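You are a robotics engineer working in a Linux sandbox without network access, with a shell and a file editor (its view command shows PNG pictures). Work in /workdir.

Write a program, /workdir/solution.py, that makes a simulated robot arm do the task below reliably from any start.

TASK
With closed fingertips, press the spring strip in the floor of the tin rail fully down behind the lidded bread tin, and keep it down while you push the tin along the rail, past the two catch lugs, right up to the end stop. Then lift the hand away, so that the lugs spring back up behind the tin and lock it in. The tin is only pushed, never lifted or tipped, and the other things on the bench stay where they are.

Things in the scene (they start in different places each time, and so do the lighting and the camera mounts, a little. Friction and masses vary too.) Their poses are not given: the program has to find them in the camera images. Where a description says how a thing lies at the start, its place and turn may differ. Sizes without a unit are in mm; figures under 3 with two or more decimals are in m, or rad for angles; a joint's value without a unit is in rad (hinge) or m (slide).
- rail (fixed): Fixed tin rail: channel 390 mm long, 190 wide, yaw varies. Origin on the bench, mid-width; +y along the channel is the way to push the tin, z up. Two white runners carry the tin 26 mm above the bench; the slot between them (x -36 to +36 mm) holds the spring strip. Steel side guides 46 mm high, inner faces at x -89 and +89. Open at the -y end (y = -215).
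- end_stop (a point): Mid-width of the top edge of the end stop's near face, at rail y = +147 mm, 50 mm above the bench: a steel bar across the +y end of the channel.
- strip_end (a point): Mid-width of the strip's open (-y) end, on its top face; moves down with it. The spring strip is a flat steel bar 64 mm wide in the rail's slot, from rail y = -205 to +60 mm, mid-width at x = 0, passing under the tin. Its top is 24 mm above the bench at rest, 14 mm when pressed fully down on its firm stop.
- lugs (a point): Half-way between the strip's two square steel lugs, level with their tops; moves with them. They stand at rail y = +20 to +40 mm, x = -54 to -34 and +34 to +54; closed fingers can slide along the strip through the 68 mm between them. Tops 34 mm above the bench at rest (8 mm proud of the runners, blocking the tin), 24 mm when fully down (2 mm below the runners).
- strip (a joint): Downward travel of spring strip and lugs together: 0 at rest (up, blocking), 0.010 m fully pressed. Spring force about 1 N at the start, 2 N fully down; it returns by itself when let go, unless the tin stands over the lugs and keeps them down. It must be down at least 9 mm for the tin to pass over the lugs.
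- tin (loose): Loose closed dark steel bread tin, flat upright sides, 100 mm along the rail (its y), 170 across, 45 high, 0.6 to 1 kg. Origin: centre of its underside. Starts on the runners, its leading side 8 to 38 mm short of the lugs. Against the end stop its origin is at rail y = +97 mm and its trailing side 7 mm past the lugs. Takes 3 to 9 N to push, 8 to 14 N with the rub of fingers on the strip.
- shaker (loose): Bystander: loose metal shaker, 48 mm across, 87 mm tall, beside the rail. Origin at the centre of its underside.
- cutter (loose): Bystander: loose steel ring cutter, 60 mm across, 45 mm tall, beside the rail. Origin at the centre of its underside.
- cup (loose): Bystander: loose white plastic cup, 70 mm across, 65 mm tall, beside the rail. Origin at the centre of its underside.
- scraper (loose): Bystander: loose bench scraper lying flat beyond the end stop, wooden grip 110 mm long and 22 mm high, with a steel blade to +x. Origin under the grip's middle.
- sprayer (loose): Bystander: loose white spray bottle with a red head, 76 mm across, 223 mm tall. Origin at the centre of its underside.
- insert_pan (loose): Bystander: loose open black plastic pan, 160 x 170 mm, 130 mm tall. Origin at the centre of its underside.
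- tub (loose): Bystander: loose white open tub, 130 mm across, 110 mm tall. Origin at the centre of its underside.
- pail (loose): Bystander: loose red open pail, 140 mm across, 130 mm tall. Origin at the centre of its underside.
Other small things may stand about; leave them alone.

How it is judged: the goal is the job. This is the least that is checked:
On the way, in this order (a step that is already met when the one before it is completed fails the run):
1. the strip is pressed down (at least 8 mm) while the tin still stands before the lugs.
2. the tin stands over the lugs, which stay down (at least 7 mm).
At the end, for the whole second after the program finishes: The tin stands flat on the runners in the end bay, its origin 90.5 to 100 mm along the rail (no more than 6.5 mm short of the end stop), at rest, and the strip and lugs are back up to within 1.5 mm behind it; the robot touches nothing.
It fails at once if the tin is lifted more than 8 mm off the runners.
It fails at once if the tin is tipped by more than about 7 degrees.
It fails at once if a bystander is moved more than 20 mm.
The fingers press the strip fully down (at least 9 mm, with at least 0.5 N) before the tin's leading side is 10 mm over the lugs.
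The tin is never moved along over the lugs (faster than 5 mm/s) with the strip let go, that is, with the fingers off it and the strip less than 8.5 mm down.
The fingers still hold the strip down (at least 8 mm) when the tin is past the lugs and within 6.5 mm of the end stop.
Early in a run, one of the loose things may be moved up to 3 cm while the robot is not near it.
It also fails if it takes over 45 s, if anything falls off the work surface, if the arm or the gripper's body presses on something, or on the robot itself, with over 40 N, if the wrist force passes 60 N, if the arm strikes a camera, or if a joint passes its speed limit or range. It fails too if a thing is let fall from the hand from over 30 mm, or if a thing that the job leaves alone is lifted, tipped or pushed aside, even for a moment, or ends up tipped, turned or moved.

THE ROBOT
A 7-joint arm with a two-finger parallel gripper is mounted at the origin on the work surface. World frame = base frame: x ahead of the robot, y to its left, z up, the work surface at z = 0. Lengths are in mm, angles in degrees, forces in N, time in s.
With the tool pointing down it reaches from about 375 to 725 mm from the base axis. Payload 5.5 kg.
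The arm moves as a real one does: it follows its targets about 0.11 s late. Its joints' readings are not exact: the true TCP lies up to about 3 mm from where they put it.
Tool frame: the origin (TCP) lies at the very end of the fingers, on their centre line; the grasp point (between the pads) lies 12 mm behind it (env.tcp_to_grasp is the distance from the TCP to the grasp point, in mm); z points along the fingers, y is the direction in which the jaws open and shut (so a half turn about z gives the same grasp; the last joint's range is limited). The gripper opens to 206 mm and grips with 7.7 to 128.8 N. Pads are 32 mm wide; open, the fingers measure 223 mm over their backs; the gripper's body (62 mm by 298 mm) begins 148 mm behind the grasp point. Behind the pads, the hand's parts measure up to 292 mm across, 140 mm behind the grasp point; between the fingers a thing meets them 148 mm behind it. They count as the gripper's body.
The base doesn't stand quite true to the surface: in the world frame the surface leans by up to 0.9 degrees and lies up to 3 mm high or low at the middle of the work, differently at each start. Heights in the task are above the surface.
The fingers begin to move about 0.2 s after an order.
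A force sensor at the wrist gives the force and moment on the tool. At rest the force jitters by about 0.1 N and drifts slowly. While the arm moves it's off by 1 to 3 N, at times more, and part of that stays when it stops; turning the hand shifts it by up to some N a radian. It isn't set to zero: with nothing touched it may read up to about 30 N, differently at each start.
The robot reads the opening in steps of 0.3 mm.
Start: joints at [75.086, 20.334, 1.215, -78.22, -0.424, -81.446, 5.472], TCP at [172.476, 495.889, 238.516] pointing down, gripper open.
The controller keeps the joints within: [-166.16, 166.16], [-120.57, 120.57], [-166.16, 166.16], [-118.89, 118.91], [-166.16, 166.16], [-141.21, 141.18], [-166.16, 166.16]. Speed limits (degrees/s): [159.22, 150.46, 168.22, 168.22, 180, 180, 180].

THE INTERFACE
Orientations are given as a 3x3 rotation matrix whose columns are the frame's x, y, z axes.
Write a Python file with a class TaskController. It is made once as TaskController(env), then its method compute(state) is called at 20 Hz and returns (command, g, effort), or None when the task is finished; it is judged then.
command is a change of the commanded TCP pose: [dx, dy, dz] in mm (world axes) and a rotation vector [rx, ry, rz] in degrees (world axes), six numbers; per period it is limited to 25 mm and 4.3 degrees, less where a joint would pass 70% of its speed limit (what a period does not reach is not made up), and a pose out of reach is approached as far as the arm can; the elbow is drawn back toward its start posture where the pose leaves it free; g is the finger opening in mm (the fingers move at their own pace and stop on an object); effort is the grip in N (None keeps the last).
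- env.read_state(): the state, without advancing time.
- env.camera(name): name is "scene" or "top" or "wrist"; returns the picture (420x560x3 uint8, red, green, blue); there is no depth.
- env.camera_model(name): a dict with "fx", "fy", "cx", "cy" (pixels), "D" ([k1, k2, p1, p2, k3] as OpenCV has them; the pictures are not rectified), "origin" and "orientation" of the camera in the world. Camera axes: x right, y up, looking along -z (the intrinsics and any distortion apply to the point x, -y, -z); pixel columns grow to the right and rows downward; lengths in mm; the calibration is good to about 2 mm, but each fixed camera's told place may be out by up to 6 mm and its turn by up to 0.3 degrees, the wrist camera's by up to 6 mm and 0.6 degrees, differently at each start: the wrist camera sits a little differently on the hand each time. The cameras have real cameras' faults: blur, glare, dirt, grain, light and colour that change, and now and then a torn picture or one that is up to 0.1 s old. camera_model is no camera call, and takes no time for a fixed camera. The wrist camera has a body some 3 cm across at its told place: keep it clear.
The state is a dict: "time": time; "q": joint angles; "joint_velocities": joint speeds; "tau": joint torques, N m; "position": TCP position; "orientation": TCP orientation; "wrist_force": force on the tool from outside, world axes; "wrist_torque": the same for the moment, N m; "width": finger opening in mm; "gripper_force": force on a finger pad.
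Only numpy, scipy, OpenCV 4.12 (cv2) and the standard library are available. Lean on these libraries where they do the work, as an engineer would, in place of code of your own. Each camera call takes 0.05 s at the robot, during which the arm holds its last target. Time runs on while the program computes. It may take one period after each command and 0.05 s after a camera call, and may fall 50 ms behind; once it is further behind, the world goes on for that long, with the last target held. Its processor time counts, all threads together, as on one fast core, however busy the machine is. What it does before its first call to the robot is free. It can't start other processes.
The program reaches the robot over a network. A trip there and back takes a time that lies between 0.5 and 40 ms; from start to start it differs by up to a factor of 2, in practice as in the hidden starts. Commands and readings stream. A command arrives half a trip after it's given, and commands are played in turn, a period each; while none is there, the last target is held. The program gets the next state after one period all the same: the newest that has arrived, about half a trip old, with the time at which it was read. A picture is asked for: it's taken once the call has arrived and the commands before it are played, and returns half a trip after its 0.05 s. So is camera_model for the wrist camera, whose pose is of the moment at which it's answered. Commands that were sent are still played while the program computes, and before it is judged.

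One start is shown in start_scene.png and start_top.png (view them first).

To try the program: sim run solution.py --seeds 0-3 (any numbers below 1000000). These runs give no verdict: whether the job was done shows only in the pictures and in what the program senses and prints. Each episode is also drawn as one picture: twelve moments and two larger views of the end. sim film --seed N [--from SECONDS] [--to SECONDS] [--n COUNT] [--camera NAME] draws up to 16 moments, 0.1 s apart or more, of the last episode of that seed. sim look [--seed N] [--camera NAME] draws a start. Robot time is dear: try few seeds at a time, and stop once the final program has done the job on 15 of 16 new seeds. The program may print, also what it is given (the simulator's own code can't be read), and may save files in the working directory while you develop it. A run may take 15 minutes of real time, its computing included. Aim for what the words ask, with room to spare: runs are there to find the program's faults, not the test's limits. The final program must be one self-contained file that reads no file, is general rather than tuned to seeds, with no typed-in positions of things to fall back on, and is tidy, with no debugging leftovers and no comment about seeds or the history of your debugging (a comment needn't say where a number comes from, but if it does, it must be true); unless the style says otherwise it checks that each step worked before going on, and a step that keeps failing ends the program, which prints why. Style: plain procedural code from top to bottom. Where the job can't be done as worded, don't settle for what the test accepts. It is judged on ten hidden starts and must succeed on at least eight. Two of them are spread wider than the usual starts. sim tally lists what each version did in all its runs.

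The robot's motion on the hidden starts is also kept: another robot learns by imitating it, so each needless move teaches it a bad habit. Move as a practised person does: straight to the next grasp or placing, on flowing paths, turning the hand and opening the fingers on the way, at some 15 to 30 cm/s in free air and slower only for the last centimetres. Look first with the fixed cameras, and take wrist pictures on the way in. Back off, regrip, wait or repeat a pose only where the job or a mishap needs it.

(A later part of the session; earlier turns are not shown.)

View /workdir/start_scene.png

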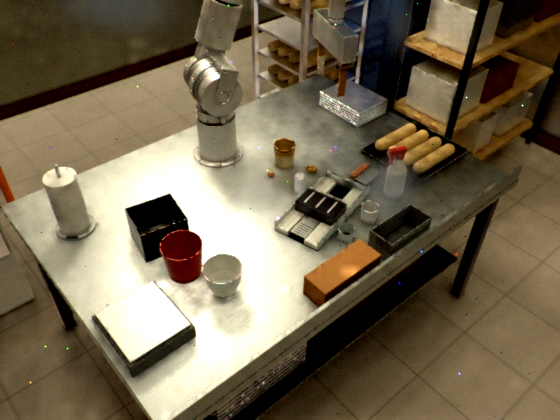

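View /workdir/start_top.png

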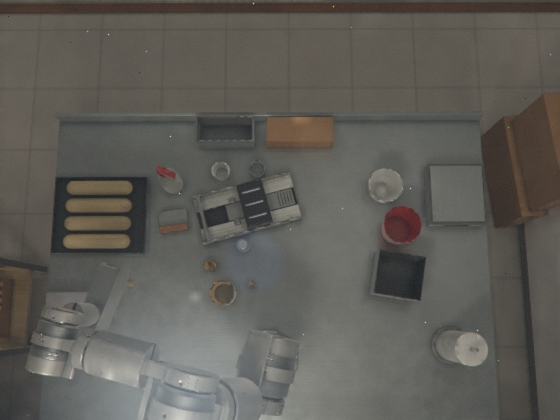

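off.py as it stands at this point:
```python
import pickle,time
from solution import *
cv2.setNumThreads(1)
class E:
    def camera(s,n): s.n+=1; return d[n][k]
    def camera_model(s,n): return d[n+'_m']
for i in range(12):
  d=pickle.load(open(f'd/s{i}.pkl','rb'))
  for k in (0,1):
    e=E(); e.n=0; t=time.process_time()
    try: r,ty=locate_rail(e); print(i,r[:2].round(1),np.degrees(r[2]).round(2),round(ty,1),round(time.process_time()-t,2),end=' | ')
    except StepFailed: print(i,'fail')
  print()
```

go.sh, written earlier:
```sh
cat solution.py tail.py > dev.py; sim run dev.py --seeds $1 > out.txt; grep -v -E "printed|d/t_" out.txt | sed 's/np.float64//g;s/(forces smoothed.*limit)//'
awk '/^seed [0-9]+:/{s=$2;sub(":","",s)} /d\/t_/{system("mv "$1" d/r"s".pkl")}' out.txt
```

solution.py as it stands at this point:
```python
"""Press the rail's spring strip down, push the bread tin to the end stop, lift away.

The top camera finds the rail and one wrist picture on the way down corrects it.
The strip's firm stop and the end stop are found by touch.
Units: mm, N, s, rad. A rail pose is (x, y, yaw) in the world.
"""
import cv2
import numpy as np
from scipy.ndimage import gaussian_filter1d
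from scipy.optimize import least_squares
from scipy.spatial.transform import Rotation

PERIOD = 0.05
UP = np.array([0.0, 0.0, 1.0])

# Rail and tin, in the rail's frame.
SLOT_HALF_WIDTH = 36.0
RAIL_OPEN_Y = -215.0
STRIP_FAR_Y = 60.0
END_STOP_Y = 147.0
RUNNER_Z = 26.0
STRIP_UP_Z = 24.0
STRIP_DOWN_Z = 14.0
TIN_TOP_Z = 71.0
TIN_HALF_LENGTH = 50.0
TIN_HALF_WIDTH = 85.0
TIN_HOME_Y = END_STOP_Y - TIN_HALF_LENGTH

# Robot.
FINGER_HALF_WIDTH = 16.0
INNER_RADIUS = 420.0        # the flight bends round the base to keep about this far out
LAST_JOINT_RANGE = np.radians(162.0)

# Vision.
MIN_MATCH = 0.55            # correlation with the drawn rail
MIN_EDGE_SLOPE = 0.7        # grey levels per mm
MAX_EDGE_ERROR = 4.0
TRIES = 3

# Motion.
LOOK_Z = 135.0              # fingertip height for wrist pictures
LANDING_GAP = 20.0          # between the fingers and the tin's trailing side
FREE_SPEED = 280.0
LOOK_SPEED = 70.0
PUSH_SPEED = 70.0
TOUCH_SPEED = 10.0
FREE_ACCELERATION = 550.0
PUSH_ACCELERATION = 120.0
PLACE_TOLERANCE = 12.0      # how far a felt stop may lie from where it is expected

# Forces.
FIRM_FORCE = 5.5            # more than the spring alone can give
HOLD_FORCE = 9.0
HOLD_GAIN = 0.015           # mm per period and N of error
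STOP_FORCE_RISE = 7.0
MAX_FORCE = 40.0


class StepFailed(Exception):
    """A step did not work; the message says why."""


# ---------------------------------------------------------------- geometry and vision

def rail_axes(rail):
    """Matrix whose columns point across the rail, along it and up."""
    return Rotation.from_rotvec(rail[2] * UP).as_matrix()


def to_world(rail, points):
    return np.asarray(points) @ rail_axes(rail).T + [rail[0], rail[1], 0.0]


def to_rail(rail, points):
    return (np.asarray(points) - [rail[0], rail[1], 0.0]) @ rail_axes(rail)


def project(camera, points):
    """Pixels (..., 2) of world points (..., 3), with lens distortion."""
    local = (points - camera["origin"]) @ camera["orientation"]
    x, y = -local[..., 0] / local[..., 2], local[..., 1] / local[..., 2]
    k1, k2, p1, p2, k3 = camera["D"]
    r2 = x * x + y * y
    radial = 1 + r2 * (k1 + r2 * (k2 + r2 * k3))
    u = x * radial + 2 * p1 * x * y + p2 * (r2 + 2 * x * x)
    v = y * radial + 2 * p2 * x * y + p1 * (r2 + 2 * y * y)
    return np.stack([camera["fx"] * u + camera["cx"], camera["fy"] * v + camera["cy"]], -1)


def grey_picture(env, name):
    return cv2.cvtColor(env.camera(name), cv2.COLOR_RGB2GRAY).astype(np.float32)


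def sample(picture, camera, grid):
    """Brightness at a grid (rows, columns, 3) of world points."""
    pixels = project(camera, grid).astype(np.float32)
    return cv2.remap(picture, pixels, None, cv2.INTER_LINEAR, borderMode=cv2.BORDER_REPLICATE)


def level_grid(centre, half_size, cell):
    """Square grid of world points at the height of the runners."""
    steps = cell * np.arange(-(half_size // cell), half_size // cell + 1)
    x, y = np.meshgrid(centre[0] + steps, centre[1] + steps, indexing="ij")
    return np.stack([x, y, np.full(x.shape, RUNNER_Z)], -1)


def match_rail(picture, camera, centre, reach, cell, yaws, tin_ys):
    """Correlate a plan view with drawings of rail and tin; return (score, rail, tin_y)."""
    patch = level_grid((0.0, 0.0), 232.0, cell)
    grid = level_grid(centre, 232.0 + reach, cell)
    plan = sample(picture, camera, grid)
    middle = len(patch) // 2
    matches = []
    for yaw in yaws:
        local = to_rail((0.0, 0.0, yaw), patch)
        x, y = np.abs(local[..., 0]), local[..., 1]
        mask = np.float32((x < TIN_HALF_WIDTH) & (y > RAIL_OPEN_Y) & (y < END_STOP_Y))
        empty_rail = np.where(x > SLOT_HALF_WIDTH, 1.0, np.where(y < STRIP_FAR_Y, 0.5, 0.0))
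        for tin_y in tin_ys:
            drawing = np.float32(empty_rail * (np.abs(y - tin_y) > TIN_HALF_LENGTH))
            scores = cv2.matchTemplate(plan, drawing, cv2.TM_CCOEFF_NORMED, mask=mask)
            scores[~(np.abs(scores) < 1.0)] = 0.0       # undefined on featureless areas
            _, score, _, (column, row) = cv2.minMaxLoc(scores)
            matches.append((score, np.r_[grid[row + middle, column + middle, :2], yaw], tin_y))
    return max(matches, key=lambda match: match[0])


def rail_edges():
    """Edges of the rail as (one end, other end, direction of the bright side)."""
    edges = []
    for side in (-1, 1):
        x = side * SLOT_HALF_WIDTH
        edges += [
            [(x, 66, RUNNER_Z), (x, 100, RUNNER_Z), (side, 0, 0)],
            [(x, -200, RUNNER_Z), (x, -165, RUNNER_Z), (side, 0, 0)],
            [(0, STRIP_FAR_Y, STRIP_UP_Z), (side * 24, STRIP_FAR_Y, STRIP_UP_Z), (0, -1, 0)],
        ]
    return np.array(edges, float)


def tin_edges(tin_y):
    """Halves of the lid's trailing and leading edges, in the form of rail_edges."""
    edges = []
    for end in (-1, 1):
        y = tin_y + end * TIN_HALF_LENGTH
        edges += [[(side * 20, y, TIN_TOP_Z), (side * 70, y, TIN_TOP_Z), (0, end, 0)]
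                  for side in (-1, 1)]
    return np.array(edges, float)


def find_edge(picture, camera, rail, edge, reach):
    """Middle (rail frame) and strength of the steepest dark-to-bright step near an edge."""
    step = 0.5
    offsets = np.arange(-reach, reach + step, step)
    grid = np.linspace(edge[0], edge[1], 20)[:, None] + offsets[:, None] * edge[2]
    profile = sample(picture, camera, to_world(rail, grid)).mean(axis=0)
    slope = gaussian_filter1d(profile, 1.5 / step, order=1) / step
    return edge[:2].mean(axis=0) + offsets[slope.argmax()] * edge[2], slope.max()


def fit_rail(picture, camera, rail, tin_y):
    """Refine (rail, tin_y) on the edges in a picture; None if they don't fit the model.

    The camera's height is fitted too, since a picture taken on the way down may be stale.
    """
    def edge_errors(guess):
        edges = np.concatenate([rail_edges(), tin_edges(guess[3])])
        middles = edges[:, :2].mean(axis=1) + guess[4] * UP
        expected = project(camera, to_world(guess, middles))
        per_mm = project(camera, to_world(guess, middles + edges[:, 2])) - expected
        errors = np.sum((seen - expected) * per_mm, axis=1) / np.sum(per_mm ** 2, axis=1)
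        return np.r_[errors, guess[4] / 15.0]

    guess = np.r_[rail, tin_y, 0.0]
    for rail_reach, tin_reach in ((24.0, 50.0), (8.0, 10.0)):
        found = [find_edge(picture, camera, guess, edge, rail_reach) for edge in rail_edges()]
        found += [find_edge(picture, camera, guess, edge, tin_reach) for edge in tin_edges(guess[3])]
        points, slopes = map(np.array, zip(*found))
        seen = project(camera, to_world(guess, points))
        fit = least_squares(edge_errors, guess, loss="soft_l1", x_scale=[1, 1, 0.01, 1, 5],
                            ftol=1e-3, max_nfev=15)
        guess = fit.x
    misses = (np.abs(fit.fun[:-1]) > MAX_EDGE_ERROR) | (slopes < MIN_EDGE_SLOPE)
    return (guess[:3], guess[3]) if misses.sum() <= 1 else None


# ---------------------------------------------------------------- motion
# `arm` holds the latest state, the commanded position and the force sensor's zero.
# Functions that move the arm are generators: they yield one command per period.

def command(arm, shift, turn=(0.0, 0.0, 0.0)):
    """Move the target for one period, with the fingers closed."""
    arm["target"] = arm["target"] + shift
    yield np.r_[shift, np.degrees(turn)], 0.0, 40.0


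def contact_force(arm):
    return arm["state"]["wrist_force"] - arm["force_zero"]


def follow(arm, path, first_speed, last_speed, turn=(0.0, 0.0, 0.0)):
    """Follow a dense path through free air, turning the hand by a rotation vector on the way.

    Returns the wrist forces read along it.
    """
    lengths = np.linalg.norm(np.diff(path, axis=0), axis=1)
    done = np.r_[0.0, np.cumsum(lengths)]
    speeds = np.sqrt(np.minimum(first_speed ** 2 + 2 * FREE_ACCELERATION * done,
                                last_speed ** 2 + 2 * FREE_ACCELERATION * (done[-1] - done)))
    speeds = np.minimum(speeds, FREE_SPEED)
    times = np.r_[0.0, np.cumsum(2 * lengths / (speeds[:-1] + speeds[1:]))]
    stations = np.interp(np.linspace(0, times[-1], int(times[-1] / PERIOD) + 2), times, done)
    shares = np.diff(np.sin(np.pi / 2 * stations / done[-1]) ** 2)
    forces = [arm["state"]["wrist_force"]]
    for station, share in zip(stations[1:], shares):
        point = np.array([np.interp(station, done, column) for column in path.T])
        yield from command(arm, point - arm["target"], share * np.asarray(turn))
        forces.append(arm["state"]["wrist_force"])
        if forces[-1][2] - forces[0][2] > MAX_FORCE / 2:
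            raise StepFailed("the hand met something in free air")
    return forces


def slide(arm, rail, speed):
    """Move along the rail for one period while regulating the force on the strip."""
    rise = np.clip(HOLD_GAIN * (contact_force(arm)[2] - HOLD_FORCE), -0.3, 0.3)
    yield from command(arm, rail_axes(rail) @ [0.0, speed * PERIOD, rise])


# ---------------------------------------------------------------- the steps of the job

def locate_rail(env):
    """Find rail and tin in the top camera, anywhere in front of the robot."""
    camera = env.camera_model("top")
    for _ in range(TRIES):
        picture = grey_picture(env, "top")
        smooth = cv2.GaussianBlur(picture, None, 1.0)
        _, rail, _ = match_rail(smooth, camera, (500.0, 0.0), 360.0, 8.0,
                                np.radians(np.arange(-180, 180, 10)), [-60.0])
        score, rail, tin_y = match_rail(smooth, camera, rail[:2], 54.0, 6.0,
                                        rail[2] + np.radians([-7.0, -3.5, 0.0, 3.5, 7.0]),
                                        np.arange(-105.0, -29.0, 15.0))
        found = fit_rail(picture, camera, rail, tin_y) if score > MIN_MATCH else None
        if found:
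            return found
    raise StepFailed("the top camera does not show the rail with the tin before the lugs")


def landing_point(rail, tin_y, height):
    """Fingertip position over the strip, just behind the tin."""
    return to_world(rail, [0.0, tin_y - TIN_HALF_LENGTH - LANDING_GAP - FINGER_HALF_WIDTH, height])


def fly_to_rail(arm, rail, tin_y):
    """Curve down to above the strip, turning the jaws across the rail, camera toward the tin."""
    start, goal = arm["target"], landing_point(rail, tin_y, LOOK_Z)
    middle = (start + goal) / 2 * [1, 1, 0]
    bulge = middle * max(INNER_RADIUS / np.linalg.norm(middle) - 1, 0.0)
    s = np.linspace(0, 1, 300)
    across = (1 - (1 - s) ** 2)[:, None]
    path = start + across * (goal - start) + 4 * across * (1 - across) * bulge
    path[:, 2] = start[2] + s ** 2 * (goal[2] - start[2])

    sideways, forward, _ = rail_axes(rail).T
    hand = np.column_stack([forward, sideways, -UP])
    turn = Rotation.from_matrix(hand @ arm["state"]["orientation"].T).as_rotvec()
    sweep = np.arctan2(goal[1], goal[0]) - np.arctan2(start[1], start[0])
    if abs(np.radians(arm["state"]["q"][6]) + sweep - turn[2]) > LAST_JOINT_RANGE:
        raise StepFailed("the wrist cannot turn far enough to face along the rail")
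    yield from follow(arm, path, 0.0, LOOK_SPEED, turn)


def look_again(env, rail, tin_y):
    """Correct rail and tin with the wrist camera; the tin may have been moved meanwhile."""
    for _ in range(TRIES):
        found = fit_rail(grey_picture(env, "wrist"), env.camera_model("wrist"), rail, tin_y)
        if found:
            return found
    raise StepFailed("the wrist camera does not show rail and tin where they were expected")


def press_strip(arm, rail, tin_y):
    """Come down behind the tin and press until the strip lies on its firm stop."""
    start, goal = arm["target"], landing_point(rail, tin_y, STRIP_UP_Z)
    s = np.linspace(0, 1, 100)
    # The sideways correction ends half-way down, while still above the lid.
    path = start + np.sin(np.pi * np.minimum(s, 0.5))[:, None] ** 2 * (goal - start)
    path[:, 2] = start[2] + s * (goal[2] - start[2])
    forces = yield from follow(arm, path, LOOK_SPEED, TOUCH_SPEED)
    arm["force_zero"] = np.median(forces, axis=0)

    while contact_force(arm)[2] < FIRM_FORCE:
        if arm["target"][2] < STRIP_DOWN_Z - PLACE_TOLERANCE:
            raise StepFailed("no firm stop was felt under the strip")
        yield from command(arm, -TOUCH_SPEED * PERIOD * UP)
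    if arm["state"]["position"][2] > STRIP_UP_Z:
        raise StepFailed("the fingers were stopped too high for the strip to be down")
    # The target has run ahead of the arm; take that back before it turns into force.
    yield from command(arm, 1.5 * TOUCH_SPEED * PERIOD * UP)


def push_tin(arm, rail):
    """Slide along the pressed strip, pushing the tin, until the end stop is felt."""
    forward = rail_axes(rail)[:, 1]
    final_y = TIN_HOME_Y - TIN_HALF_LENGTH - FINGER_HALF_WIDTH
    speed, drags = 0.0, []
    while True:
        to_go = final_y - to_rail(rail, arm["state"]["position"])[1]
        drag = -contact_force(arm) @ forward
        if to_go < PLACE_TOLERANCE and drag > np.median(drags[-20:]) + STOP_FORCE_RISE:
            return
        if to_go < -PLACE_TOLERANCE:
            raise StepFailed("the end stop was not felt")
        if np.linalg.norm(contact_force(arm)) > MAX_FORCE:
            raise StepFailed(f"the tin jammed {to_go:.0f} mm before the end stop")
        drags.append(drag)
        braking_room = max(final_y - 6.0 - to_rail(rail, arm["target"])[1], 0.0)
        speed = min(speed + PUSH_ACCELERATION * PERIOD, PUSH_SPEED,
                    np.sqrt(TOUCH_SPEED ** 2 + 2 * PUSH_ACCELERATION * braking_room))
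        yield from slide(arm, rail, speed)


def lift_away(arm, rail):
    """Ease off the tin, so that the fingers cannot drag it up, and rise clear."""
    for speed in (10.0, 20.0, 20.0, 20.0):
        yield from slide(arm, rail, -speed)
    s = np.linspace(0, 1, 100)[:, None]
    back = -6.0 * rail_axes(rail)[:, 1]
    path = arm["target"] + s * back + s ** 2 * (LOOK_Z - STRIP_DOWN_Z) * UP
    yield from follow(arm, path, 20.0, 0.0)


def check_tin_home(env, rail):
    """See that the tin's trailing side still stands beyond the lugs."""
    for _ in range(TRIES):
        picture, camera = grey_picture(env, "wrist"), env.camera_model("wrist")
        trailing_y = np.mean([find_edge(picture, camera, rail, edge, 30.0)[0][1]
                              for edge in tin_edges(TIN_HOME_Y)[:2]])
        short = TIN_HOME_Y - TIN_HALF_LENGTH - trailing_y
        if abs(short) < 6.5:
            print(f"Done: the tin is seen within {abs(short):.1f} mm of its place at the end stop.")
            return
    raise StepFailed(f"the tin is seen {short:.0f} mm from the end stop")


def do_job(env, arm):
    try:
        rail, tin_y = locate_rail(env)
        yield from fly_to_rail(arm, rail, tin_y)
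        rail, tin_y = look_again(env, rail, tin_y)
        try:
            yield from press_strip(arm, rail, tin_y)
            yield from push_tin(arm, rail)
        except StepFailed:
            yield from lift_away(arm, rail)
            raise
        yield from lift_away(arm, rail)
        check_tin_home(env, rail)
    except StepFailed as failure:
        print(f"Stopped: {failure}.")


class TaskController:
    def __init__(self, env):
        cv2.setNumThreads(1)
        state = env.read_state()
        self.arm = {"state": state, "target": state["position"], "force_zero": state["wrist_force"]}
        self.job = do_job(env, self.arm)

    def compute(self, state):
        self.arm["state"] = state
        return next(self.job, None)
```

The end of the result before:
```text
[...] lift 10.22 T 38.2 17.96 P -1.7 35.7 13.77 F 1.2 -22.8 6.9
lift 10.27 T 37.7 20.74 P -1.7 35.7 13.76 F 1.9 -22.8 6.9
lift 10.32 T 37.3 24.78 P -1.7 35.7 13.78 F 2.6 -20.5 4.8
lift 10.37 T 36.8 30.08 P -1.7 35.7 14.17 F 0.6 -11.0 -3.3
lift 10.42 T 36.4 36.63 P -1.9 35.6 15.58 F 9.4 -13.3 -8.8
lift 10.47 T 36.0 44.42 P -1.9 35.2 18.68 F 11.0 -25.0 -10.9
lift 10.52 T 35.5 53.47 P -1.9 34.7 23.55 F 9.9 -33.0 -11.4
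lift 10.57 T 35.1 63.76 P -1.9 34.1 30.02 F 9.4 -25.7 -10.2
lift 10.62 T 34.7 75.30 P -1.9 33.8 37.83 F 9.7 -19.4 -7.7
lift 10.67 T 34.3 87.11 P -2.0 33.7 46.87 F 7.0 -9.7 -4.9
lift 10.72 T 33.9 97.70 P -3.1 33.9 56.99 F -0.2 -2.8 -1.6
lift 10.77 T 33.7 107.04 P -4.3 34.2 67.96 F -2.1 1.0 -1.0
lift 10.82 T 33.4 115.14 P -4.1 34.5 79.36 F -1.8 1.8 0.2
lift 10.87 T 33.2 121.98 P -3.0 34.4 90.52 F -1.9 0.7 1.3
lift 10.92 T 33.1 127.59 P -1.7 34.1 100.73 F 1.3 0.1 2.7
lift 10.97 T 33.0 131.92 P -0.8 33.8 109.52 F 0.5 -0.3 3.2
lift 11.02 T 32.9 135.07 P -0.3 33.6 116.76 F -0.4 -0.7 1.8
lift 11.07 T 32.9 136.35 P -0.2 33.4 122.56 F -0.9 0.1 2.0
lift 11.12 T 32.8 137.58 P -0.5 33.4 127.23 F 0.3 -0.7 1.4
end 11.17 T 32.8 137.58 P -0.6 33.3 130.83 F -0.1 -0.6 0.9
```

```bash
cd /workdir; sim film --seed 1 --from 10 --to 11.2 --n 12 --camera wrist; python3 -c "
import pickle,cv2,numpy as np
L=pickle.load(open('d/r1.pkl','rb'))
cv2.imwrite('a.png',np.hstack([cv2.resize(p[:300,160:380],None,fx=3,fy=3,interpolation=cv2.INTER_CUBIC) for p in L['pics'][1:4]]).clip(0,255).astype('u1'))"; ls pics
```

View /workdir/a.png

```text
picture: /workdir/pics/part_0_1.png
film_15_0.png
film_16_1.png
part_0_1.png
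```

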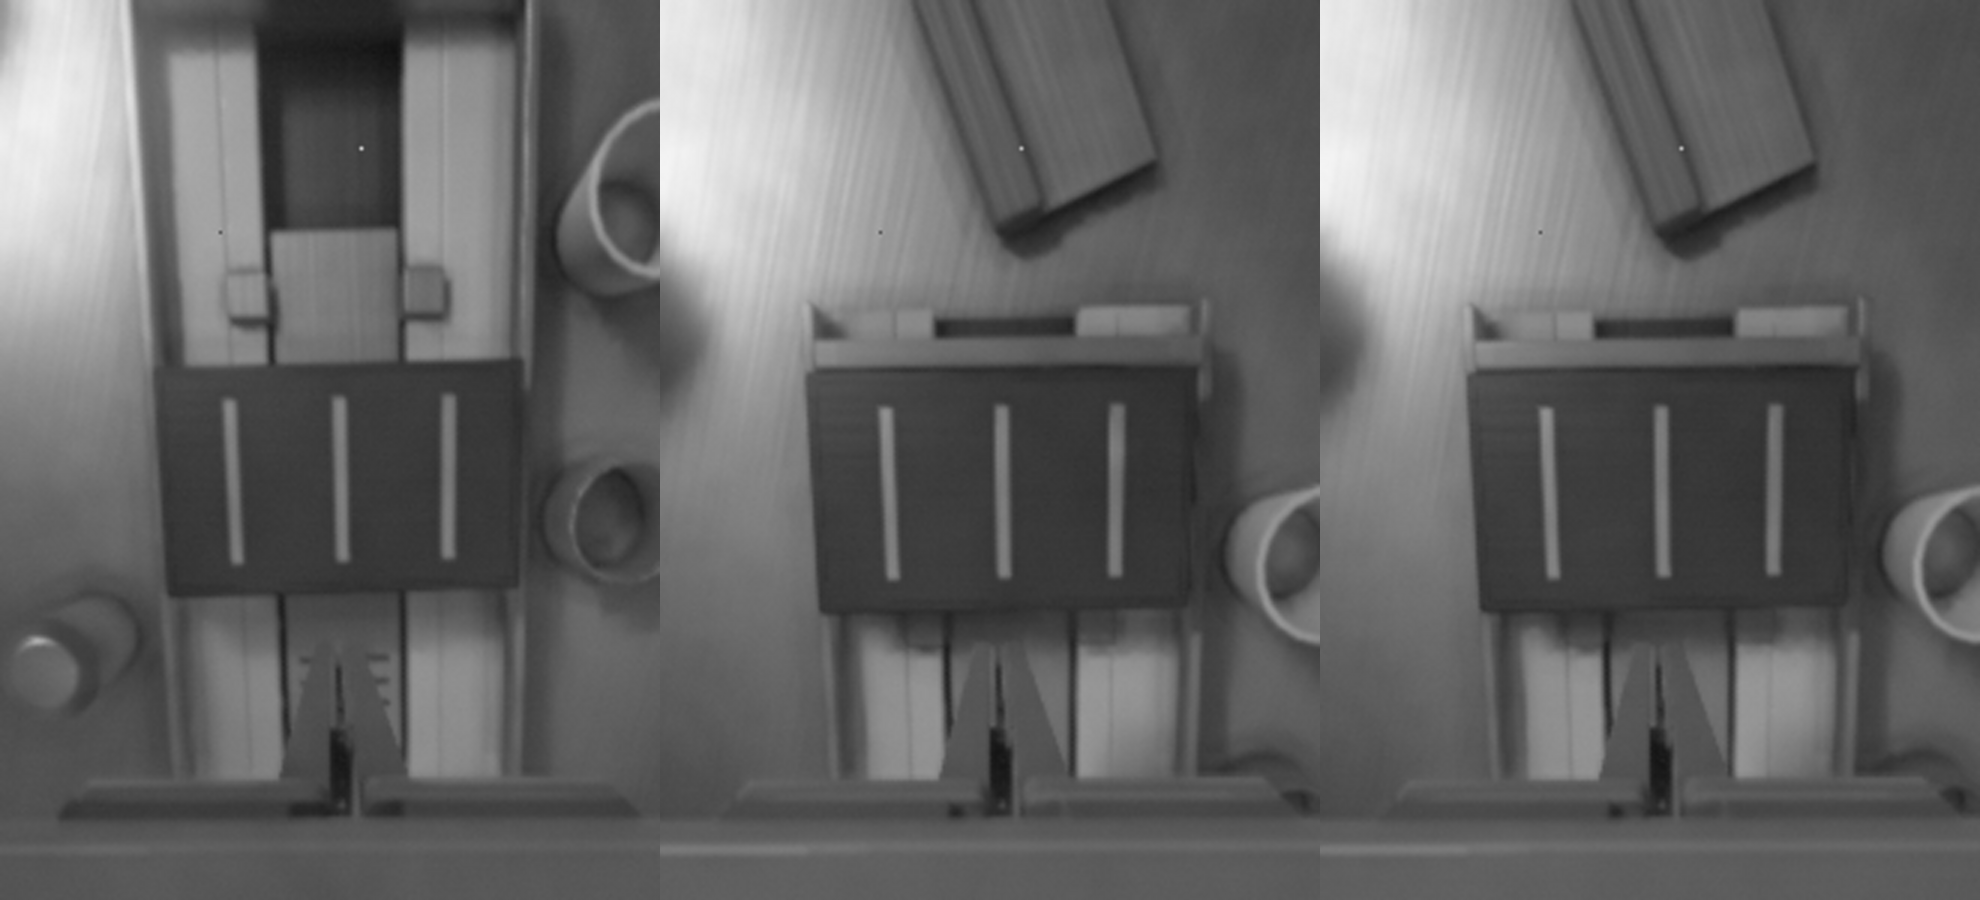

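```bash
cd /workdir; cat > j.py <<'E'
import pickle,sys,numpy as np
from solution import *
np.set_printoptions(suppress=True,linewidth=220)
L=pickle.load(open(f'd/r{sys.argv[1]}.pkl','rb')); rail=[f[4] for f in L['fits'] if f[4]][-1][0]
S=[l for l in L['log'] if l[1]['time']>5.1]; s0=S[0][1]
for i,(n,st,t,z) in enumerate(S):
    if 6.2<st['time']<9.8 and i%8: continue
    print('%.2f'%st['time'],((t-st['position'])@rail_axes(rail)).round(1),(Rotation.from_matrix(st['orientation']@s0['orientation'].T).as_rotvec(degrees=True)@rail_axes(rail)).round(2),(st['q']-s0['q']).round(2),st['tau'].round(1)[:6],((st['wrist_force']-z)@rail_axes(rail)).round(0))
print(s0['q'])
E
python3 j.py 1
```

```text
5.12 [-0.4 -0.2 -2.1] [0. 0. 0.] [0. 0. 0. 0. 0. 0. 0.] [-18.  -55.3   6.1  13.1  -6.7   4.3] [ 2. -1.  2.]
5.17 [-0.4 -0.2 -2. ] [0.   0.01 0.  ] [-0.04  0.02  0.07 -0.05 -0.05  0.07  0.04] [-18.  -55.    6.1  13.1  -6.6   4.2] [ 2. -1.  2.]
5.22 [-0.4 -0.2 -2. ] [ 0.01  0.01 -0.  ] [-0.08  0.04  0.14 -0.1  -0.1   0.13  0.08] [-18.  -54.8   6.1  13.1  -6.7   4.2] [ 2. -1.  2.]
5.27 [-0.4 -0.2 -2. ] [ 0.01  0.01 -0.  ] [-0.13  0.06  0.21 -0.15 -0.16  0.2   0.12] [-18.  -54.4   6.2  12.9  -6.6   4.2] [ 2. -1.  2.]
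5.32 [-0.3 -0.2 -2. ] [ 0.01  0.01 -0.  ] [-0.17  0.07  0.28 -0.2  -0.21  0.27  0.16] [-18.1 -54.1   6.2  12.8  -6.7   4.1] [ 2. -1.  3.]
5.37 [-0.3 -0.2 -2. ] [ 0.01  0.01 -0.  ] [-0.21  0.09  0.34 -0.25 -0.26  0.33  0.19] [-18.  -53.9   6.2  12.8  -6.6   4.2] [ 2. -1.  2.]
5.42 [-0.4 -0.2 -0.8] [ 0.    0.01 -0.  ] [-0.24  0.1   0.41 -0.29 -0.31  0.4   0.23] [-18.  -52.3   6.5  12.1  -6.5   4.4] [ 1. -0. 10.]
5.47 [-0.4  0.2 -0.4] [-0.    0.01 -0.  ] [-0.28  0.11  0.47 -0.32 -0.36  0.43  0.27] [-18.6 -52.9   6.9  11.3  -6.6   4.8] [ 1.  1. 17.]
5.52 [-0.4  0.8 -0.1] [-0.    0.02 -0.  ] [-0.31  0.1   0.53 -0.33 -0.41  0.44  0.31] [-18.  -61.7   7.1  10.   -6.5   4.7] [ 1.  1. 20.]
5.57 [-0.4  1.7  0.2] [-0.    0.03 -0.01] [-0.34  0.1   0.58 -0.34 -0.46  0.43  0.35] [-16.5 -69.2   7.3   8.2  -6.3   4.7] [-1.  1. 22.]
5.62 [-0.4  2.9  0.5] [-0.02  0.05 -0.01] [-0.36  0.1   0.63 -0.35 -0.52  0.44  0.42] [-14.3 -78.6   7.9   6.5  -5.5   4.9] [ 0. -1. 24.]
5.67 [-0.3  4.4  0.9] [-0.04  0.07 -0.03] [-0.35  0.1   0.67 -0.38 -0.58  0.46  0.5 ] [ -7.9 -90.2   8.6   3.7  -4.9   4.3] [ 2. -2. 28.]
5.72 [-0.3  6.2  1.4] [-0.07  0.08 -0.08] [-0.36  0.1   0.7  -0.43 -0.64  0.5   0.6 ] [   1.8 -104.     9.3    1.1   -4.4    3.8] [ 3. -3. 34.]
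5.77 [-0.2  8.3  1.9] [-0.09  0.07 -0.16] [-0.35  0.08  0.72 -0.49 -0.68  0.57  0.72] [  14.2 -108.7    9.8   -1.8   -4.     3. ] [ 4. -4. 38.]
5.82 [-0.1 10.6  2. ] [-0.13  0.04 -0.26] [-0.35  0.02  0.74 -0.59 -0.72  0.65  0.86] [  26.3 -107.4   10.1   -3.3   -3.7    2. ] [ 5. -7. 35.]
5.87 [-0.1 13.2  2. ] [-0.2  -0.01 -0.35] [-0.31 -0.08  0.75 -0.73 -0.78  0.76  1.02] [  31.5 -106.4   11.7   -3.8   -1.9    0.5] [  6. -13.  27.]
5.92 [-0.1 15.9  1.8] [-0.31 -0.05 -0.4 ] [-0.21 -0.19  0.75 -0.91 -0.88  0.91  1.23] [  35.3 -107.3   12.    -3.5    0.7   -1.3] [  6. -20.  19.]
5.97 [ 0.4 17.5  1.8] [-0.33 -0.02 -0.45] [-0.06 -0.32  0.75 -1.14 -0.92  0.99  1.45] [  35.4 -109.6   12.1   -1.4    0.1   -0.1] [  4. -17.  16.]
6.02 [ 1.1 18.3  1.9] [-0.3   0.04 -0.48] [ 0.15 -0.46  0.75 -1.4  -0.92  1.06  1.69] [  34.2 -110.4   11.5    0.4    0.2    0.4] [  4. -18.  18.]
6.07 [ 1.6 18.8  2.1] [-0.28  0.09 -0.49] [ 0.41 -0.6   0.74 -1.7  -0.92  1.15  1.95] [  33.9 -109.7   10.7    1.2    0.2    0.7] [  3. -21.  20.]
6.12 [ 1.8 18.9  2.2] [-0.26  0.12 -0.48] [ 0.71 -0.76  0.74 -2.   -0.92  1.26  2.23] [  33.  -108.7    9.7    2.     0.5    1.1] [  2. -19.  19.]
6.17 [ 2.  18.7  2.3] [-0.24  0.15 -0.46] [ 1.03 -0.93  0.75 -2.31 -0.92  1.37  2.53] [  31.1 -107.7    8.6    3.1    0.7    1.4] [  1. -19.  18.]
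6.32 [ 2.3 17.9  2.5] [-0.21  0.22 -0.36] [ 2.06 -1.42  0.74 -3.25 -0.93  1.73  3.44] [  28.9 -107.3    4.9    5.4    1.8    1.7] [ -0. -16.  15.]
6.72 [ 2.  16.5  2.9] [-0.17  0.3  -0.18] [ 4.82 -2.6   0.75 -5.5  -0.92  2.71  5.99] [  28.1 -108.    -5.1    6.8    4.1    2.5] [ -1. -18.  13.]
7.12 [ 1.6 15.8  3. ] [-0.17  0.35 -0.02] [ 7.69 -3.63  0.7  -7.48 -0.92  3.6   8.62] [  26.7 -107.6  -11.3    7.9    6.7    3. ] [  0. -13.  11.]
7.52 [ 1.8 16.1  3. ] [-0.24  0.4   0.06] [10.63 -4.52  0.56 -9.2  -0.92  4.38 11.34] [  26.2 -106.8  -11.7    8.6    9.     3.4] [  0. -14.  10.]
7.92 [ 1.7 15.2  3. ] [-0.24  0.41  0.06] [ 13.63  -5.28   0.43 -10.66  -0.82   5.05  14.14] [  25.6 -105.5  -11.6    9.1    8.5    3.8] [ -1. -14.  10.]
8.32 [1.7 6.9 3. ] [-0.23  0.43  0.14] [ 15.83  -5.75   0.38 -11.55  -0.77   5.44  16.17] [  18.8 -103.1  -12.1   10.3    8.1    4. ] [ -0. -13.   9.]
8.72 [1.7 6.6 3. ] [-0.24  0.42  0.05] [ 16.29  -5.86   0.38 -11.75  -0.77   5.54  16.72] [  24.5 -105.   -10.1    9.3    7.5    4.1] [  0. -13.   9.]
9.12 [1.8 6.7 3. ] [-0.24  0.43  0.02] [ 16.71  -5.95   0.38 -11.92  -0.77   5.62  17.16] [  24.2 -104.8   -8.7    9.4    7.1    4.1] [  0. -13.   9.]
9.52 [1.8 6.8 3. ] [-0.24  0.43  0.  ] [ 17.13  -6.03   0.38 -12.08  -0.77   5.69  17.6 ] [  24.2 -104.5   -7.8    9.3    6.8    4. ] [  0. -12.   9.]
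9.82 [1.8 6.8 3. ] [-0.24  0.43 -0.01] [ 17.45  -6.09   0.38 -12.19  -0.77   5.74  17.92] [  23.9 -104.7   -7.4    9.5    6.6    4.1] [  1. -12.   9.]
9.87 [1.8 6.8 3. ] [-0.24  0.43 -0.01] [ 17.5   -6.1    0.38 -12.21  -0.77   5.75  17.98] [  23.9 -104.7   -7.4    9.6    6.6    4.2] [  1. -12.   9.]
9.92 [1.8 6.8 3. ] [-0.24  0.42 -0.01] [ 17.55  -6.11   0.38 -12.23  -0.78   5.76  18.03] [  24.6 -104.8   -7.3    9.4    6.6    4. ] [  1. -14.   9.]
9.97 [1.7 6.9 3. ] [-0.24  0.42 -0.01] [ 17.6   -6.12   0.38 -12.24  -0.77   5.77  18.08] [  25.  -104.8   -7.3    9.3    6.6    3.9] [  1. -14.   8.]
10.02 [1.7 6.1 2.9] [-0.25  0.41 -0.01] [ 17.65  -6.13   0.37 -12.26  -0.78   5.79  18.12] [  27.6 -105.    -6.9    9.3    6.6    3.6] [ -0. -28.   6.]
10.07 [1.7 5.1 2.9] [-0.27  0.4  -0.04] [ 17.67  -6.14   0.35 -12.28  -0.78   5.81  18.16] [  29.6 -104.7   -3.6    9.6    6.5    3.2] [  1. -27.   6.]
10.12 [1.7 4.1 2.8] [-0.27  0.39 -0.06] [ 17.68  -6.14   0.34 -12.29  -0.78   5.82  18.18] [  23.2 -103.3   -4.4   10.1    6.5    3.2] [  1. -23.   7.]
10.17 [1.7 3.1 2.8] [-0.27  0.39 -0.06] [ 17.68  -6.14   0.34 -12.29  -0.78   5.83  18.18] [  11.5 -100.1   -4.    11.5    6.4    3.1] [  1. -23.   7.]
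10.22 [1.7 2.5 4.2] [-0.27  0.39 -0.06] [ 17.68  -6.14   0.34 -12.29  -0.78   5.83  18.18] [  0.5 -96.9  -3.4  13.2   6.3   2.9] [  1. -23.   7.]
10.27 [1.7 2.  7. ] [-0.27  0.39 -0.01] [ 17.68  -6.14   0.34 -12.29  -0.78   5.83  18.12] [  -8.2 -100.8   -3.1   16.     6.2    2. ] [  2. -23.   7.]
10.32 [ 1.7  1.6 11. ] [-0.27  0.39  0.06] [ 17.67  -6.14   0.34 -12.29  -0.78   5.83  18.05] [ -10.9 -117.8   -2.7   21.6    5.9   -1.8] [  3. -21.   5.]
10.37 [ 1.7  1.2 15.9] [-0.26  0.36  0.1 ] [ 17.66  -6.19   0.35 -12.29  -0.77   5.81  17.99] [ -12.3 -134.2   -2.4   31.     5.3   -7.3] [  1. -11.  -3.]
10.42 [ 1.9  0.8 21. ] [-0.26  0.36  0.1 ] [ 17.64  -6.32   0.35 -12.26  -0.77   5.65  17.98] [ -14.5 -143.    -1.9   38.1    4.6  -11.7] [  9. -13.  -9.]
10.47 [ 1.9  0.7 25.7] [-0.25  0.34  0.09] [ 17.6   -6.57   0.34 -12.11  -0.78   5.25  17.96] [ -11.7 -144.8   -1.4   38.2    3.6  -13.4] [ 11. -25. -11.]
10.52 [ 1.9  0.8 29.9] [-0.24  0.35  0.04] [ 17.54  -6.94   0.34 -11.81  -0.79   4.59  17.94] [  -6.1 -143.    -0.4   36.4    2.8  -13.3] [ 10. -33. -11.]
10.57 [ 1.9  1.  33.7] [-0.23  0.36 -0.01] [ 17.46  -7.42   0.34 -11.41  -0.81   3.7   17.93] [  -4.6 -139.7    1.1   35.4    2.1  -12.6] [  9. -26. -10.]
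10.62 [ 1.9  0.9 37.5] [-0.19  0.37 -0.07] [ 17.39  -7.99   0.34 -10.92  -0.81   2.62  17.93] [  -7.  -135.4    3.1   35.8    0.3  -11.9] [ 10. -19.  -8.]
10.67 [ 2.   0.5 40.2] [-0.14  0.38 -0.1 ] [ 17.35  -8.65   0.35 -10.35  -0.8    1.37  17.93] [ -12.9 -131.5    6.    37.6   -1.7  -11.2] [  7. -10.  -5.]
10.72 [ 3.1  0.  40.7] [-0.08  0.5  -0.13] [17.31 -9.37  0.35 -9.7  -0.8  -0.13 17.93] [ -18.2 -126.3    9.7   41.4   -3.8   -7.2] [-0. -3. -2.]
10.77 [ 4.3 -0.5 39.1] [-0.01  0.63 -0.15] [ 17.27 -10.14   0.36  -8.97  -0.8   -1.76  17.93] [ -19.2 -114.3   11.8   42.9   -6.    -5.4] [-2.  1. -1.]
10.82 [ 4.1 -1.1 35.8] [ 0.05  0.6  -0.14] [ 17.21 -10.91   0.42  -8.16  -0.8   -3.31  17.93] [-19.9 -97.5  10.5  39.1  -7.7  -5. ] [-2.  2.  0.]
10.87 [ 3.  -1.2 31.5] [ 0.06  0.47 -0.09] [ 17.14 -11.62   0.5   -7.33  -0.86  -4.72  17.93] [-19.6 -85.1   9.   33.8  -7.1  -4.9] [-2.  1.  1.]
10.92 [ 1.7 -1.  26.9] [ 0.04  0.33 -0.03] [ 17.07 -12.24   0.59  -6.53  -0.95  -6.    17.93] [-19.1 -79.1   8.2  29.7  -6.7  -4.8] [1. 0. 3.]
10.97 [ 0.8 -0.8 22.4] [ 0.03  0.23 -0.01] [ 16.99 -12.75   0.67  -5.81  -1.02  -7.13  17.95] [-18.4 -78.2   8.1  27.6  -6.8  -4.7] [ 0. -0.  3.]
11.02 [ 0.3 -0.7 18.3] [ 0.02  0.18 -0.01] [ 16.92 -13.16   0.75  -5.2   -1.08  -8.09  17.98] [-17.9 -79.9   8.1  27.2  -6.8  -4.5] [-0. -1.  2.]
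11.07 [ 0.2 -0.6 13.8] [ 0.02  0.18 -0.01] [ 16.86 -13.48   0.82  -4.7   -1.12  -8.91  18.01] [-17.5 -87.6   8.2  29.2  -6.9  -4.8] [-1.  0.  2.]
11.12 [ 0.5 -0.5 10.3] [ 0.03  0.22 -0.01] [ 16.8  -13.73   0.88  -4.29  -1.16  -9.61  18.03] [-17.  -88.8   8.   29.1  -6.9  -4. ] [ 0. -1.  1.]
11.17 [ 0.6 -0.4  6.7] [ 0.03  0.21 -0.01] [ 16.76 -13.93   0.92  -3.99  -1.19 -10.11  18.05] [-16.7 -88.6   7.9  28.6  -6.8  -3.9] [-0. -1.  1.]
[  -6.13391484   39.99805334   -2.57134199  -83.42519216    2.0390875   -56.61803018 -114.69058725]
```

```bash
cd /workdir; cat > ed.py <<'E'
s=open('solution.py').read()
def rep(a,b):
    global s
    assert s.count(a)==1,a
    s=s.replace(a,b)
def between(a,b,new):
    global s
    i=s.index(a); j=s.index(b,i); s=s[:i]+new+s[j:]
between('def rail_edges','# ---------------------------------------------------------------- motion','''def slot_edges(tin_y):
    """The slot's sides in the end bay and behind the tin.

    An edge is (one end, other end, direction of its bright side), in the rail's frame.
    """
    behind = max(tin_y - TIN_HALF_LENGTH - 55.0, RAIL_OPEN_Y)
    return np.array([[(x, y, RUNNER_Z), (x, y + 35.0, RUNNER_Z), (np.sign(x), 0, 0)]
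                     for x in (-SLOT_HALF_WIDTH, SLOT_HALF_WIDTH)
                     for y in (STRIP_FAR_Y + 6.0, behind)])


def strip_edges():
    """The two halves of the strip's far end."""
    return np.array([[(0, STRIP_FAR_Y, STRIP_UP_Z), (x, STRIP_FAR_Y, STRIP_UP_Z), (0, -1, 0)]
                     for x in (-24.0, 24.0)])


def tin_edges(tin_y):
    """The halves of the lid's trailing and leading edges."""
    return np.array([[(side * 20, y, TIN_TOP_Z), (side * 70, y, TIN_TOP_Z), (0, end, 0)]
                     for end, y in ((-1, tin_y - TIN_HALF_LENGTH), (1, tin_y + TIN_HALF_LENGTH))
                     for side in (-1, 1)])


def edge_slopes(picture, camera, rail, edge, reach):
    """Offsets from an edge along rail x or y, and the dark-to-bright slope at each."""
    offsets = np.arange(-reach, reach + EDGE_STEP, EDGE_STEP)
    grid = np.linspace(edge[0], edge[1], 20)[:, None] + offsets[:, None] * np.abs(edge[2])
    profile = sample(picture, camera, to_world(rail, grid)).mean(axis=0)
    return offsets, edge[2].sum() * gaussian_filter1d(profile, 1.5 / EDGE_STEP, order=1) / EDGE_STEP


def common_offset(picture, camera, rail, edges, reach):
    """The offset at which parallel edges all show at once, so one shadow cannot mislead."""
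    support = 0.0
    for edge in edges:
        offsets, slopes = edge_slopes(picture, camera, rail, edge, reach)
        nearby = gaussian_filter1d(np.maximum(slopes, 0.0) ** 2, 2.5 / EDGE_STEP)
        support += np.log(nearby + MIN_EDGE_SLOPE ** 2)
    return offsets[support.argmax()]


def fit_rail(picture, camera, rail, tin_y):
    """Refine (rail, tin_y) on the edges in a picture; None if they don't fit the model."""
    tin_y += common_offset(picture, camera, rail, tin_edges(tin_y), 60.0)
    across = common_offset(picture, camera, rail, slot_edges(tin_y), 35.0)
    rail = rail + rail_axes(rail) @ [across, 0.0, 0.0]
    along = common_offset(picture, camera, rail, strip_edges(), 35.0)
    rail = rail + rail_axes(rail) @ [0.0, along, 0.0]
    tin_y -= along

    edges = np.concatenate([tin_edges(tin_y), slot_edges(tin_y), strip_edges()])
    middles, normals = edges[:, :2].mean(axis=1), np.abs(edges[:, 2])
    on_tin = middles[:, 2] == TIN_TOP_Z
    seen, faint = [], []
    for edge, middle, normal in zip(edges, middles, normals):
        offsets, slopes = edge_slopes(picture, camera, rail, edge, 8.0)
        seen.append(project(camera, to_world(rail, middle + offsets[slopes.argmax()] * normal)))
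        faint.append(slopes.max() < MIN_EDGE_SLOPE)

    # Unknowns: the rail pose, the tin's shift along it, and a height error,
    # since a picture taken on the way down may be stale.
    def edge_errors(guess):
        points = middles + np.outer(on_tin, [0.0, guess[3], 0.0]) + guess[4] * UP
        expected = project(camera, to_world(guess, points))
        per_mm = project(camera, to_world(guess, points + normals)) - expected
        errors = np.sum((seen - expected) * per_mm, axis=1) / np.sum(per_mm ** 2, axis=1)
        return np.r_[errors, guess[4] / 15.0]

    fit = least_squares(edge_errors, np.r_[rail, 0.0, 0.0], loss="soft_l1",
                        x_scale=[1, 1, 0.01, 1, 5], ftol=1e-3, max_nfev=15)
    misses = (np.abs(fit.fun[:-1]) > MAX_EDGE_ERROR) | faint
    return (fit.x[:3], tin_y + fit.x[3]) if misses.sum() <= 2 else None


''')
rep('MIN_EDGE_SLOPE =','EDGE_STEP = 0.5\nMIN_EDGE_SLOPE =')
rep('PUSH_SPEED = 70.0','PUSH_SPEED = 60.0')
rep('PUSH_ACCELERATION = 120.0','PUSH_ACCELERATION = 100.0')
rep('LAST_JOINT_RANGE =','''ARM_DELAY = 0.16            # from a command to the state that shows it
PRESS_SLACK = 2.2           # how far delay and joint friction let the target run ahead, downward
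PUSH_SLACK = 9.0            # the same along the rail, from pushing to drawing back
LAST_JOINT_RANGE =''')
rep('''HOLD_GAIN = 0.015           # mm per period and N of error
''','''EASE_GAIN = 0.015           # mm per period for each N too much
PRESS_GAIN = 0.03           # and for each N too little
''')
rep('''    rise = np.clip(HOLD_GAIN * (contact_force(arm)[2] - HOLD_FORCE), -0.3, 0.3)
''','''    excess = contact_force(arm)[2] - HOLD_FORCE
    rise = np.clip(excess * (EASE_GAIN if excess > 0 else PRESS_GAIN), -0.3, 0.3)
''')
rep('1.5 * TOUCH_SPEED * PERIOD * UP','PRESS_SLACK * UP')
rep('max(final_y - 6.0 - to_rail(rail, arm["target"])[1], 0.0)','max(to_go - speed * ARM_DELAY - TOUCH_DISTANCE, 0.0)')
rep('FREE_SPEED =','TOUCH_DISTANCE = 5.0        # the last stretch before the end stop, at touch speed\nFREE_SPEED =')
rep('PLACE_TOLERANCE = 12.0','PLACE_TOLERANCE = 16.0')
between('    for speed in (10.0','def do_job','''    back = -rail_axes(rail)[:, 1]
    for _ in range(3):
        yield from command(arm, PUSH_SLACK / 3 * back)
    s = np.linspace(0, 1, 100)[:, None]
    rise = (LOOK_Z - arm["target"][2]) * UP
    path = arm["target"] + (1 - (1 - s) ** 3) * LANDING_GAP * back + s ** 2 * rise
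    yield from follow(arm, path, PUSH_SPEED, 0.0)


def check_tin_home(env, rail):
    """See that the tin has stayed at the end stop."""
    for _ in range(TRIES):
        picture, camera = grey_picture(env, "wrist"), env.camera_model("wrist")
        offset = common_offset(picture, camera, rail, tin_edges(TIN_HOME_Y), 40.0)
        if abs(offset) <= HOME_TOLERANCE:
            print(f"Done: the tin is seen {offset:+.1f} mm from its place at the end stop.")
            return
    raise StepFailed(f"the tin is seen {offset:+.1f} mm from its place at the end stop")


''')
rep('\n\n# Robot.','\nHOME_TOLERANCE = 6.5\n\n# Robot.')
open('solution.py','w').write(s)
E
python3 ed.py
cat > sm.py <<'E'
import pickle,sys,numpy as np
from solution import *
for sd in sys.argv[1:]:
    L=pickle.load(open(f'd/r{sd}.pkl','rb')); fs=[f[4] for f in L['fits'] if f[4]]; rail=fs[-1][0]; z=L['log'][-1][3]
    g=lambda k:(np.array([to_rail(rail,l[1]['position']) for l in L['log'] if l[0]==k]),np.array([(l[1]['wrist_force']-z)@rail_axes(rail) for l in L['log'] if l[0]==k]))
    P,F=g('push_tin'); Q,G=g('lift_away')
    if not len(P): print(sd,'no push'); continue
    ok=F[:,2]>6; c=np.polyfit(P[ok,1],P[ok,2],1); up=P[:,2]-np.polyval(c,P[:,1])
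    i=np.argmax(Q[:,2]>P[-1,2]+1.5)
    print(sd,'top-wrist',to_rail(rail,np.r_[fs[0][0][:2],0])[:2].round(0),'z %.1f Fz min %.1f max %.1f rise %.2f | dragmax %.1f stop@%+.1f F %.1f | lift: back %.1f Fz %.1f..%.1f'%(P[0,2],F[:,2].min(),F[:,2].max(),up.max(),-F[:,1].min(),Q[:,1].max()-31,-G[:,1].min(),Q[:,1].max()-Q[i,1],G[:,2].min(),G[:,2].max()))
E
python3 off.py; bash go.sh 0-3; python3 sm.py 0 1 2 3
```

```text
0 [ 548.4 -122.3] -16.5 -41.5 0.22 | 0 [ 548.9 -122.3] -16.55 -41.5 0.22 | 
1 [538.7  31.7] 15.39 -55.3 0.22 | 1 [538.8  31.4] 15.38 -55.1 0.22 | 
2 [502.7 -24.3] -14.32 -48.1 0.22 | 2 [503.2 -24.2] -14.3 -48.4 0.22 | 
3 [422.2  35.8] 2.92 -56.0 0.22 | 3 [422.3  36.1] 2.91 -56.3 0.21 | 
4 [541.  -67.7] -14.5 -58.1 0.22 | 4 [541.1 -67.6] -14.45 -58.2 0.22 | 
5 [576.6  50.5] -7.79 -57.5 0.22 | 5 [576.2  50.4] -7.82 -57.2 0.22 | 
6 [447.7 -92.9] -4.1 -49.4 0.23 | 6 [447.5 -92.7] -4.13 -49.4 0.22 | 
7 [519.5 -22.1] -9.23 -43.3 0.21 | 7 [519.3 -22.4] -9.2 -43.1 0.21 | 
8 [525.   21.3] 9.96 -56.3 0.2 | 8 [524.8  21.2] 9.9 -56.1 0.21 | 
9 [610.3  -9.4] 9.85 -41.0 0.21 | 9 [610.8  -9.3] 9.81 -41.2 0.21 | 
10 [571.3 -26.8] -12.11 -64.7 0.22 | 10 [571.3 -26.8] -12.11 -64.7 0.21 | 
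11 [ 544.7 -100.6] -16.03 -39.7 0.22 | 11 [ 545.  -100.7] -16.12 -39.7 0.21 | 
seed 0: ran (12.37 s, 0.16 s of it while the program computed)
  peaks : {'wrist_N': 36.8, 'joint_speed': 0.24}
    fit (array([ 548.4, -122.3]), (-16.5), (-41.5))
    fit (array([ 542.7, -130.2]), (-15.21), (-41.5))
    Done: the tin is seen -0.5 mm from its place at the end stop.
seed 1: ran (12.37 s, 0.17 s of it while the program computed)
  peaks : {'wrist_N': 26.99, 'joint_speed': 0.33}
    fit (array([538.7,  31.7]), (15.39), (-55.3))
    fit (array([542. ,  10.6]), (16.65), (-56.4))
    Done: the tin is seen +0.0 mm from its place at the end stop.
seed 2: ran (11.67 s, 0.17 s of it while the program computed)
  peaks : {'wrist_N': 33.27, 'joint_speed': 0.24}
    fit (array([502.7, -24.3]), (-14.32), (-48.1))
    fit (array([493.2, -33.1]), (-13.49), (-48.5))
    Stopped: the tin is seen -7.0 mm from its place at the end stop.
seed 3: ran (12.37 s, 0.17 s of it while the program computed)
  peaks : {'wrist_N': 26.31, 'joint_speed': 0.3}
    fit (array([422.2,  35.8]), (2.92), (-56.0))
    fit (array([419.7,  37.8]), (3.61), (-55.6))
    Done: the tin is seen +0.0 mm from its place at the end stop.
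seed 0 drawn, picture: /workdir/pics/film_20_0.png
seed 1 drawn, picture: /workdir/pics/film_20_1.png
seed 2 drawn, picture: /workdir/pics/film_20_2.png
seed 3 drawn, picture: /workdir/pics/film_20_3.png
4 run
0 top-wrist [3. 9.] z 14.7 Fz min 7.0 max 37.4 rise 0.27 | dragmax 21.1 stop@+4.4 F 24.1 | lift: back 5.9 Fz -2.2..6.5
1 top-wrist [ 3. 21.] z 12.8 Fz min 8.0 max 27.4 rise 0.13 | dragmax 16.3 stop@+4.5 F 21.5 | lift: back 11.5 Fz -2.2..18.5
2 top-wrist [ 7. 11.] z 12.1 Fz min -1.8 max 27.3 rise 2.69 | dragmax 24.9 stop@-3.7 F 14.2 | lift: back 9.6 Fz -3.4..23.6
3 top-wrist [ 2. -2.] z 10.1 Fz min 7.2 max 20.1 rise 0.11 | dragmax 18.8 stop@+2.7 F 22.4 | lift: back 11.1 Fz -3.5..10.6
```

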